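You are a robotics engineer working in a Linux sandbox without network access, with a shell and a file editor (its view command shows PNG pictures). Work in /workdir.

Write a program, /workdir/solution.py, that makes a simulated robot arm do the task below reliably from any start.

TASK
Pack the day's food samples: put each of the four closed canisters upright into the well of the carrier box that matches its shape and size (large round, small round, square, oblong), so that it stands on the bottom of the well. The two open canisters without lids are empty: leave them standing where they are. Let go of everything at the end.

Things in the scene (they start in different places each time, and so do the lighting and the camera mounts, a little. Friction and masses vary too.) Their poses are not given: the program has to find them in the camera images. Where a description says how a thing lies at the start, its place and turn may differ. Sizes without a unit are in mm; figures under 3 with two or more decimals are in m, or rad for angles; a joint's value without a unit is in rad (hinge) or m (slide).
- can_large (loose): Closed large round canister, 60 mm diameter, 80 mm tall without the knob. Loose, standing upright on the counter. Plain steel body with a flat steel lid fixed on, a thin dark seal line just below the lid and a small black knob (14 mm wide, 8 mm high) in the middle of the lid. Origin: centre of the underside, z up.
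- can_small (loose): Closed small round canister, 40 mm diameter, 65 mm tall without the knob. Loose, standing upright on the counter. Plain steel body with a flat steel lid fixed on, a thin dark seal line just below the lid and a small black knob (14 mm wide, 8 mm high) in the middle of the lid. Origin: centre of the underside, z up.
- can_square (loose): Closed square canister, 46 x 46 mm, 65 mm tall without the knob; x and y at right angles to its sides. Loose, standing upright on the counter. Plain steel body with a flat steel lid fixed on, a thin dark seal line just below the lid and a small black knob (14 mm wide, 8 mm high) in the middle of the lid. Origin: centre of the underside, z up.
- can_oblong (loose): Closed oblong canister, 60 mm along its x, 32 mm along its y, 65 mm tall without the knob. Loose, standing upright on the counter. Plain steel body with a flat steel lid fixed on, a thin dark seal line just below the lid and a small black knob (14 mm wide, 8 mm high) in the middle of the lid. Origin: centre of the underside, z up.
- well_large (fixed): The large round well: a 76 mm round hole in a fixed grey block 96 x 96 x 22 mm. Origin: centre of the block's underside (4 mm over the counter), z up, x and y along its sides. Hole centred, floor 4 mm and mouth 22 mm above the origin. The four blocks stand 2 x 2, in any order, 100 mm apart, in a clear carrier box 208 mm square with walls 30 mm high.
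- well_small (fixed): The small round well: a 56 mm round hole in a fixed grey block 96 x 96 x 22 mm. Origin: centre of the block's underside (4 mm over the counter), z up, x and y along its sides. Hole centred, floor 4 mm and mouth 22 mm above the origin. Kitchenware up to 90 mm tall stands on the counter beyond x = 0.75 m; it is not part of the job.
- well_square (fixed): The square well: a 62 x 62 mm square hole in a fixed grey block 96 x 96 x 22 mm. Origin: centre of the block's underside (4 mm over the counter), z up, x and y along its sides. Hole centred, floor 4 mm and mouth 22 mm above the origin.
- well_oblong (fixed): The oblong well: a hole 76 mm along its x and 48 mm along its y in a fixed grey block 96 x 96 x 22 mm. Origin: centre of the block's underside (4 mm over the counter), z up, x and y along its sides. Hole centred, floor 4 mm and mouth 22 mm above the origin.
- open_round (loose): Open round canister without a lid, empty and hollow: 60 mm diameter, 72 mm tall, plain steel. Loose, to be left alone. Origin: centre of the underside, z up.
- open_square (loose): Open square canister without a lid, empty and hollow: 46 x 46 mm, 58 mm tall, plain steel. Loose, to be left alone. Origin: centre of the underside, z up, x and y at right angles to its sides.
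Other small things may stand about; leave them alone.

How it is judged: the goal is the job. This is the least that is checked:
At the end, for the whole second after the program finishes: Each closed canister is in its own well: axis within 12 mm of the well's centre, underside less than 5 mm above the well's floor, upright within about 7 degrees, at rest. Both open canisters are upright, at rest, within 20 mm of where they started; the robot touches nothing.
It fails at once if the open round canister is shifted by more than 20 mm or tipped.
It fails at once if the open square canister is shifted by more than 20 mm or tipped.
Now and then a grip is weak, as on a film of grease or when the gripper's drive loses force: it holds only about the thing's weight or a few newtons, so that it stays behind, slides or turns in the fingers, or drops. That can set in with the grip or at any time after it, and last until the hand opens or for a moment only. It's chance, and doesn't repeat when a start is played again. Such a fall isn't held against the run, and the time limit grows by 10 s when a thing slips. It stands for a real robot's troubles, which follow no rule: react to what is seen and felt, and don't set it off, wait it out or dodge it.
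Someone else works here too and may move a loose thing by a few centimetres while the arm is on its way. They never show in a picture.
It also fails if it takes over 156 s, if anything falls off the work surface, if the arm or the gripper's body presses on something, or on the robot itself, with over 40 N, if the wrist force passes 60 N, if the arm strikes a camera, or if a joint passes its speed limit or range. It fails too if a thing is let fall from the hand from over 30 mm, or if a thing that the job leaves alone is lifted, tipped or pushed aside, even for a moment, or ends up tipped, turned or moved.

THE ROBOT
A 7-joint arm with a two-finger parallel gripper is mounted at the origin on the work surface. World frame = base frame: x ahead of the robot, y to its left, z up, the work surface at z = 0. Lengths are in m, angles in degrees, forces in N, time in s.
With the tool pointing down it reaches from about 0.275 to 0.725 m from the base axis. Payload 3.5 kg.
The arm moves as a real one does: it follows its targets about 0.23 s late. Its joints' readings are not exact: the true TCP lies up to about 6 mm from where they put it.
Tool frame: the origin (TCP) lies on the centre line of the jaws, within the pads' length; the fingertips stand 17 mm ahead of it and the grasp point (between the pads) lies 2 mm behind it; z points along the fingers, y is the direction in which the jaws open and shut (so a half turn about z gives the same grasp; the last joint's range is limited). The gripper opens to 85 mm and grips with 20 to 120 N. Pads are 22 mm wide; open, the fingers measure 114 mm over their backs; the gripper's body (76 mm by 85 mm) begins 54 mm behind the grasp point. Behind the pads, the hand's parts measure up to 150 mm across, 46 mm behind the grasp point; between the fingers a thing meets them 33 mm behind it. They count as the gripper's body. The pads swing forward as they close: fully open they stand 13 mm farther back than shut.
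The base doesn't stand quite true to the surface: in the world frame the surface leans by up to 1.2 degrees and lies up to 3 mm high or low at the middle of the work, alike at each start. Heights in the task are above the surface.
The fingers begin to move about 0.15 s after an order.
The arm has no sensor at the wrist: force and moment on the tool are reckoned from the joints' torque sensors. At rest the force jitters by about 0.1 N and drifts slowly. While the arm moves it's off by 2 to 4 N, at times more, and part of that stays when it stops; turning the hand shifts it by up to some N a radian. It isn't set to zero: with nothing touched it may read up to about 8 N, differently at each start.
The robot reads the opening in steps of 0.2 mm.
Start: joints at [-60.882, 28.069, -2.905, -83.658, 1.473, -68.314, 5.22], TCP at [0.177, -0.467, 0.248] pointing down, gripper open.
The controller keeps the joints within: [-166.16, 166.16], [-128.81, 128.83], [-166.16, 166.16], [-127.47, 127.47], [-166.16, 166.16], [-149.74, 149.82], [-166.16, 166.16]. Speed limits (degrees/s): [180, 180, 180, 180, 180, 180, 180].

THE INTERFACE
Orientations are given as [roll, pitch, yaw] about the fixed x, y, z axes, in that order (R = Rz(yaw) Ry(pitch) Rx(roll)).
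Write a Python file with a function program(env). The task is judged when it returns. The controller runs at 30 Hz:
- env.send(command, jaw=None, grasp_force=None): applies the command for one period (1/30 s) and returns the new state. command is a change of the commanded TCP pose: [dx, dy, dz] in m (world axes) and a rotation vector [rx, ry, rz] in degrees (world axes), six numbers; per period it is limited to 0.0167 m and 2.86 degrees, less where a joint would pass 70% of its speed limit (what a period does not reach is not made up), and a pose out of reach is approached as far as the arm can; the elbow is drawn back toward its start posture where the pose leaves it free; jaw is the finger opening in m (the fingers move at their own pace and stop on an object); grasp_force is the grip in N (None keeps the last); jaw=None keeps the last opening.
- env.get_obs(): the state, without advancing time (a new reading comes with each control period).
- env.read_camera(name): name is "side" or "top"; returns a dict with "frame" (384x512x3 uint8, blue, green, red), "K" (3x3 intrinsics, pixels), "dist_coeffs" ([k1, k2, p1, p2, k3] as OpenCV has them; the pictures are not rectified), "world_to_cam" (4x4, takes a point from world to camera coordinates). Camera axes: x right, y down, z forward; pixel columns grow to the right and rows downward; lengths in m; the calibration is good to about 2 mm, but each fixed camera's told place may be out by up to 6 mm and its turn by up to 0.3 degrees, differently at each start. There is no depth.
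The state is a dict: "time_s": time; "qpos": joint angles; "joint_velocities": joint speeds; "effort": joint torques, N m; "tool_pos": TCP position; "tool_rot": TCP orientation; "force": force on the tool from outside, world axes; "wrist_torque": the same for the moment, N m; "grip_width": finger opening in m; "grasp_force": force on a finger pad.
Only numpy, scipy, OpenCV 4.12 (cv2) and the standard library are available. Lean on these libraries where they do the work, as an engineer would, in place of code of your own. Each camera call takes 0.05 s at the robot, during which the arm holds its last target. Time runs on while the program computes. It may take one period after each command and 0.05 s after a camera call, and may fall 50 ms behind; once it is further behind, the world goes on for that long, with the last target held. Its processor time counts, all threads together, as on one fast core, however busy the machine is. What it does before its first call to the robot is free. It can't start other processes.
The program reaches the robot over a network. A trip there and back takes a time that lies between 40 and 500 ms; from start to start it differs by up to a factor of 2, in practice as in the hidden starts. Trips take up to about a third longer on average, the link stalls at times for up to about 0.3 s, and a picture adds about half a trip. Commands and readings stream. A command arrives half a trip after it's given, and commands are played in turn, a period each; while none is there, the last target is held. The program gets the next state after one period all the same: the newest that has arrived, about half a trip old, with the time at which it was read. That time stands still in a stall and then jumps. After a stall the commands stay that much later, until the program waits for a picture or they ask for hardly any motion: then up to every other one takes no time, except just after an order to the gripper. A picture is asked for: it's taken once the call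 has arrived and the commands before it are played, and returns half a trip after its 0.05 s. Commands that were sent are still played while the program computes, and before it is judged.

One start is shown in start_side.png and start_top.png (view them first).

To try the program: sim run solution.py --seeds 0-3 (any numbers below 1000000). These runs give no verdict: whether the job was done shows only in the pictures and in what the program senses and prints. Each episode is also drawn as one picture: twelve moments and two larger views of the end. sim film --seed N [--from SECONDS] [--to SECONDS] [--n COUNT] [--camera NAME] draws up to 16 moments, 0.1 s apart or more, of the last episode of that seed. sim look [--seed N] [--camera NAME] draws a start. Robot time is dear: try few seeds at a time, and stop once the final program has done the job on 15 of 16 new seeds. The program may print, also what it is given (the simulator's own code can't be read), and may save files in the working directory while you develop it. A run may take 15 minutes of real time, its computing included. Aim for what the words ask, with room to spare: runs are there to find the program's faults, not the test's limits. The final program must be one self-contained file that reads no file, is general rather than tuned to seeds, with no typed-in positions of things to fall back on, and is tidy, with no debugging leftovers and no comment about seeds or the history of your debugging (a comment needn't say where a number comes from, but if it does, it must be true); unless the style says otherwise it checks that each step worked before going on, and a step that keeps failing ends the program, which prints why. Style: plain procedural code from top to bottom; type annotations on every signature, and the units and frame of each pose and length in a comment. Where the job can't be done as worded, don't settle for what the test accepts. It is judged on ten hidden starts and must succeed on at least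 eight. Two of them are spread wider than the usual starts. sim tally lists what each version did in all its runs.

View /workdir/start_side.png

View /workdir/start_top.png

```bash
cd /workdir; ls -la; sim --help; sim run --help; sim look --help; sim film --help; nproc; python3 -V
```

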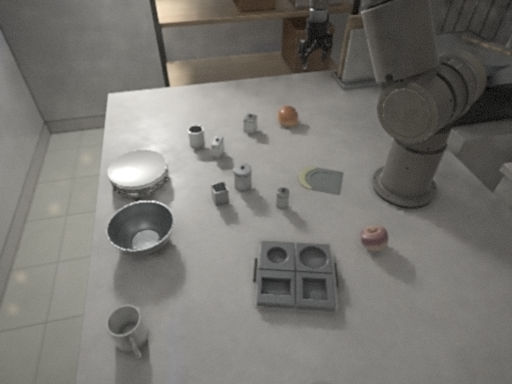

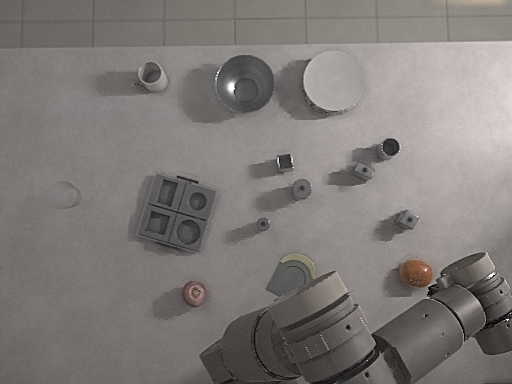

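```text
total 512
drwxr-xr-x  3 agent agent   4096 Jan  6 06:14 .
drwxr-xr-x 23 root  root    4096 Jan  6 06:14 ..
drwxr-xr-x  2 agent agent   4096 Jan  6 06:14 pics
-rw-r--r--  1 agent agent 243664 Jan  1  1970 start_side.png
-rw-r--r--  1 agent agent 262830 Jan  1  1970 start_top.png
usage: sim [-h] {run,look,film,tally} ...

positional arguments:
  {run,look,film,tally}

options:
  -h, --help            show this help message and exit
usage: sim run [-h] [--seeds SEEDS] [--film] program

positional arguments:
  program

options:
  -h, --help     show this help message and exit
  --seeds SEEDS
  --film
usage: sim look [-h] [--seed SEED] [--camera CAMERA]

options:
  -h, --help       show this help message and exit
  --seed SEED
  --camera CAMERA
usage: sim film [-h] [--seed SEED] [--from START] [--to STOP] [--n N]
                [--camera CAMERA]

options:
  -h, --help       show this help message and exit
  --seed SEED
  --from START
  --to STOP
  --n N
  --camera CAMERA
4
Python 3.13.15
```

```bash
cd /workdir; mkdir -p dev data; cat > dev/collect.py <<'E'
import numpy as np, pickle, time
def program(env):
    o=env.get_obs(); print(o)
    d={'obs':o}
    for n in ('top','side'):
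        d[n]=[env.read_camera(n) for _ in range(4)]
        print(n,{k:v for k,v in d[n][0].items() if k!='frame'}, env.get_obs()['time_s'])
    pickle.dump(d,open('data/s_%d.pkl'%(time.time()*1000),'wb'))
E
sim run dev/collect.py --seeds 0-1; ls data pics; sim look --seed 2; sim tally
```

```text
seed 0: ran (3.69 s)
  peaks (forces smoothed over 0.04 s; joint_speed as a share of its limit): {'wrist_N': 0.06, 'joint_speed': 0.0}
  printed:
    {'time_s': 0.0, 'qpos': array([-60.88214718,  28.07180544,  -2.80855428, -84.03267564,
             1.5299601 , -68.31381937,   5.21980564]), 'joint_velocities': array([-0.06552059, -0.08328821, -0.07495901, -0.01010596,  0.0685627 ,
            0.24150761,  0.02601652]), 'effort': array([ -2.16795779, -77.25390897,  -9.23491296,  25.88272999,
            -3.46689023,   0.72789459,   0.15844623]), 'tool_pos': array([ 0.17716849, -0.46438995,  0.24604329]), 'tool_rot': array([-179.93868677,    0.39076932,  -69.15456666]), 'force': array([ 2.70115818,  3.57518819, -5.8853262 ]), 'wrist_torque': array([ 0.56800105, -0.18664031,  0.14517946]), 'grasp_force': 0.0, 'grip_width': 0.085324}
    top {'K': array([[498.60144821,   0.        , 266.10665127],
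           [  0.        , 498.60144821, 193.35140081],
           [  0.        ,   0.        ,   1.        ]]), 'dist_coeffs': array([0.00469882, 0.        , 0.        , 0.        , 0.        ]), 'world_to_cam': array([[-0.00738907, -0.99993334, -0.0088718 , -0.02347923],
           [-0.99514512,  0.00822384, -0.09807425,  0.5306604 ],
           [ 0.09814067,  0.00810405, -0.99513955,  1.54771128],
           [ 0.        ,  0.        ,  0.        ,  1.        ]])} 1.1083
    side {'K': array([[367.7015625 ,   0.        , 251.98261988],
           [  0.        , 367.7015625 , 194.4932311 ],
           [  0.        ,   0.        ,   1.        ]]), 'dist_coeffs': array([0.01772775, 0.        , 0.        , 0.        , 0.        ]), 'world_to_cam': array([[-0.98111451,  0.19109174,  0.029971  ,  0.52458943],
           [ 0.11341818,  0.69385246, -0.71112944, -0.01636865],
           [-0.15668642, -0.69430016, -0.702422  ,  1.22999366],
           [ 0.        ,  0.        ,  0.        ,  1.        ]])} 2.3083
seed 1: ran (3.68 s)
  peaks (forces smoothed over 0.04 s; joint_speed as a share of its limit): {'wrist_N': 0.06, 'joint_speed': 0.0}
  printed:
    {'time_s': 0.0, 'qpos': array([-60.88203791,  28.07190559,  -2.80870667, -84.03278441,
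             1.52999097, -68.31353034,   5.21958965]), 'joint_velocities': array([-0.04323611, -0.02669361,  0.21578533,  0.12172794,  0.08769185,
            0.12583375,  0.06967588]), 'effort': array([ 6.66020247e-01, -7.50461573e+01, -6.91821981e+00,  2.22811583e+01,
           -1.62097177e+00, -8.43661886e-01, -1.62801638e-02]), 'tool_pos': array([ 0.17716845, -0.46439037,  0.24604204]), 'tool_rot': array([-179.93872688,    0.39068085,  -69.15439073]), 'force': array([ 0.0858234, -4.5608293, -1.5487065]), 'wrist_torque': array([ 0.01092881, -0.00338214, -0.01913383]), 'grasp_force': 0.0, 'grip_width': 0.085324}
    top {'K': array([[498.60144821,   0.        , 266.10665127],
           [  0.        , 498.60144821, 193.35140081],
           [  0.        ,   0.        ,   1.        ]]), 'dist_coeffs': array([0.00469882, 0.        , 0.        , 0.        , 0.        ]), 'world_to_cam': array([[-2.01789564e-02, -9.99699070e-01, -1.39491376e-02,
            -2.67748299e-04],
           [-9.94297788e-01,  2.15272693e-02, -1.04443691e-01,
             5.25885451e-01],
           [ 1.04712548e-01,  1.17620320e-02, -9.94432973e-01,
             1.56720673e+00],
           [ 0.00000000e+00,  0.00000000e+00,  0.00000000e+00,
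             1.00000000e+00]])} 1.1083
    side {'K': array([[367.7015625 ,   0.        , 251.98261988],
           [  0.        , 367.7015625 , 194.4932311 ],
           [  0.        ,   0.        ,   1.        ]]), 'dist_coeffs': array([0.01772775, 0.        , 0.        , 0.        , 0.        ]), 'world_to_cam': array([[-0.97430129,  0.2252446 , -0.00136583,  0.51642174],
           [ 0.16023556,  0.68881592, -0.7070058 , -0.04860474],
           [-0.15830844, -0.68905552, -0.70720643,  1.25116824],
           [ 0.        ,  0.        ,  0.        ,  1.        ]])} 2.3
2 run
data:
s_1799216099684.pkl
s_1799216100173.pkl

pics:
picture: /workdir/pics/look_1.png
version 1, dev/collect.py: 2 runs, on seeds 0-1; peak wrist force 0 N, highest fall 0 mm, largest shift of a thing to be left alone 0 mm
The program as it stands hasn't run.
```

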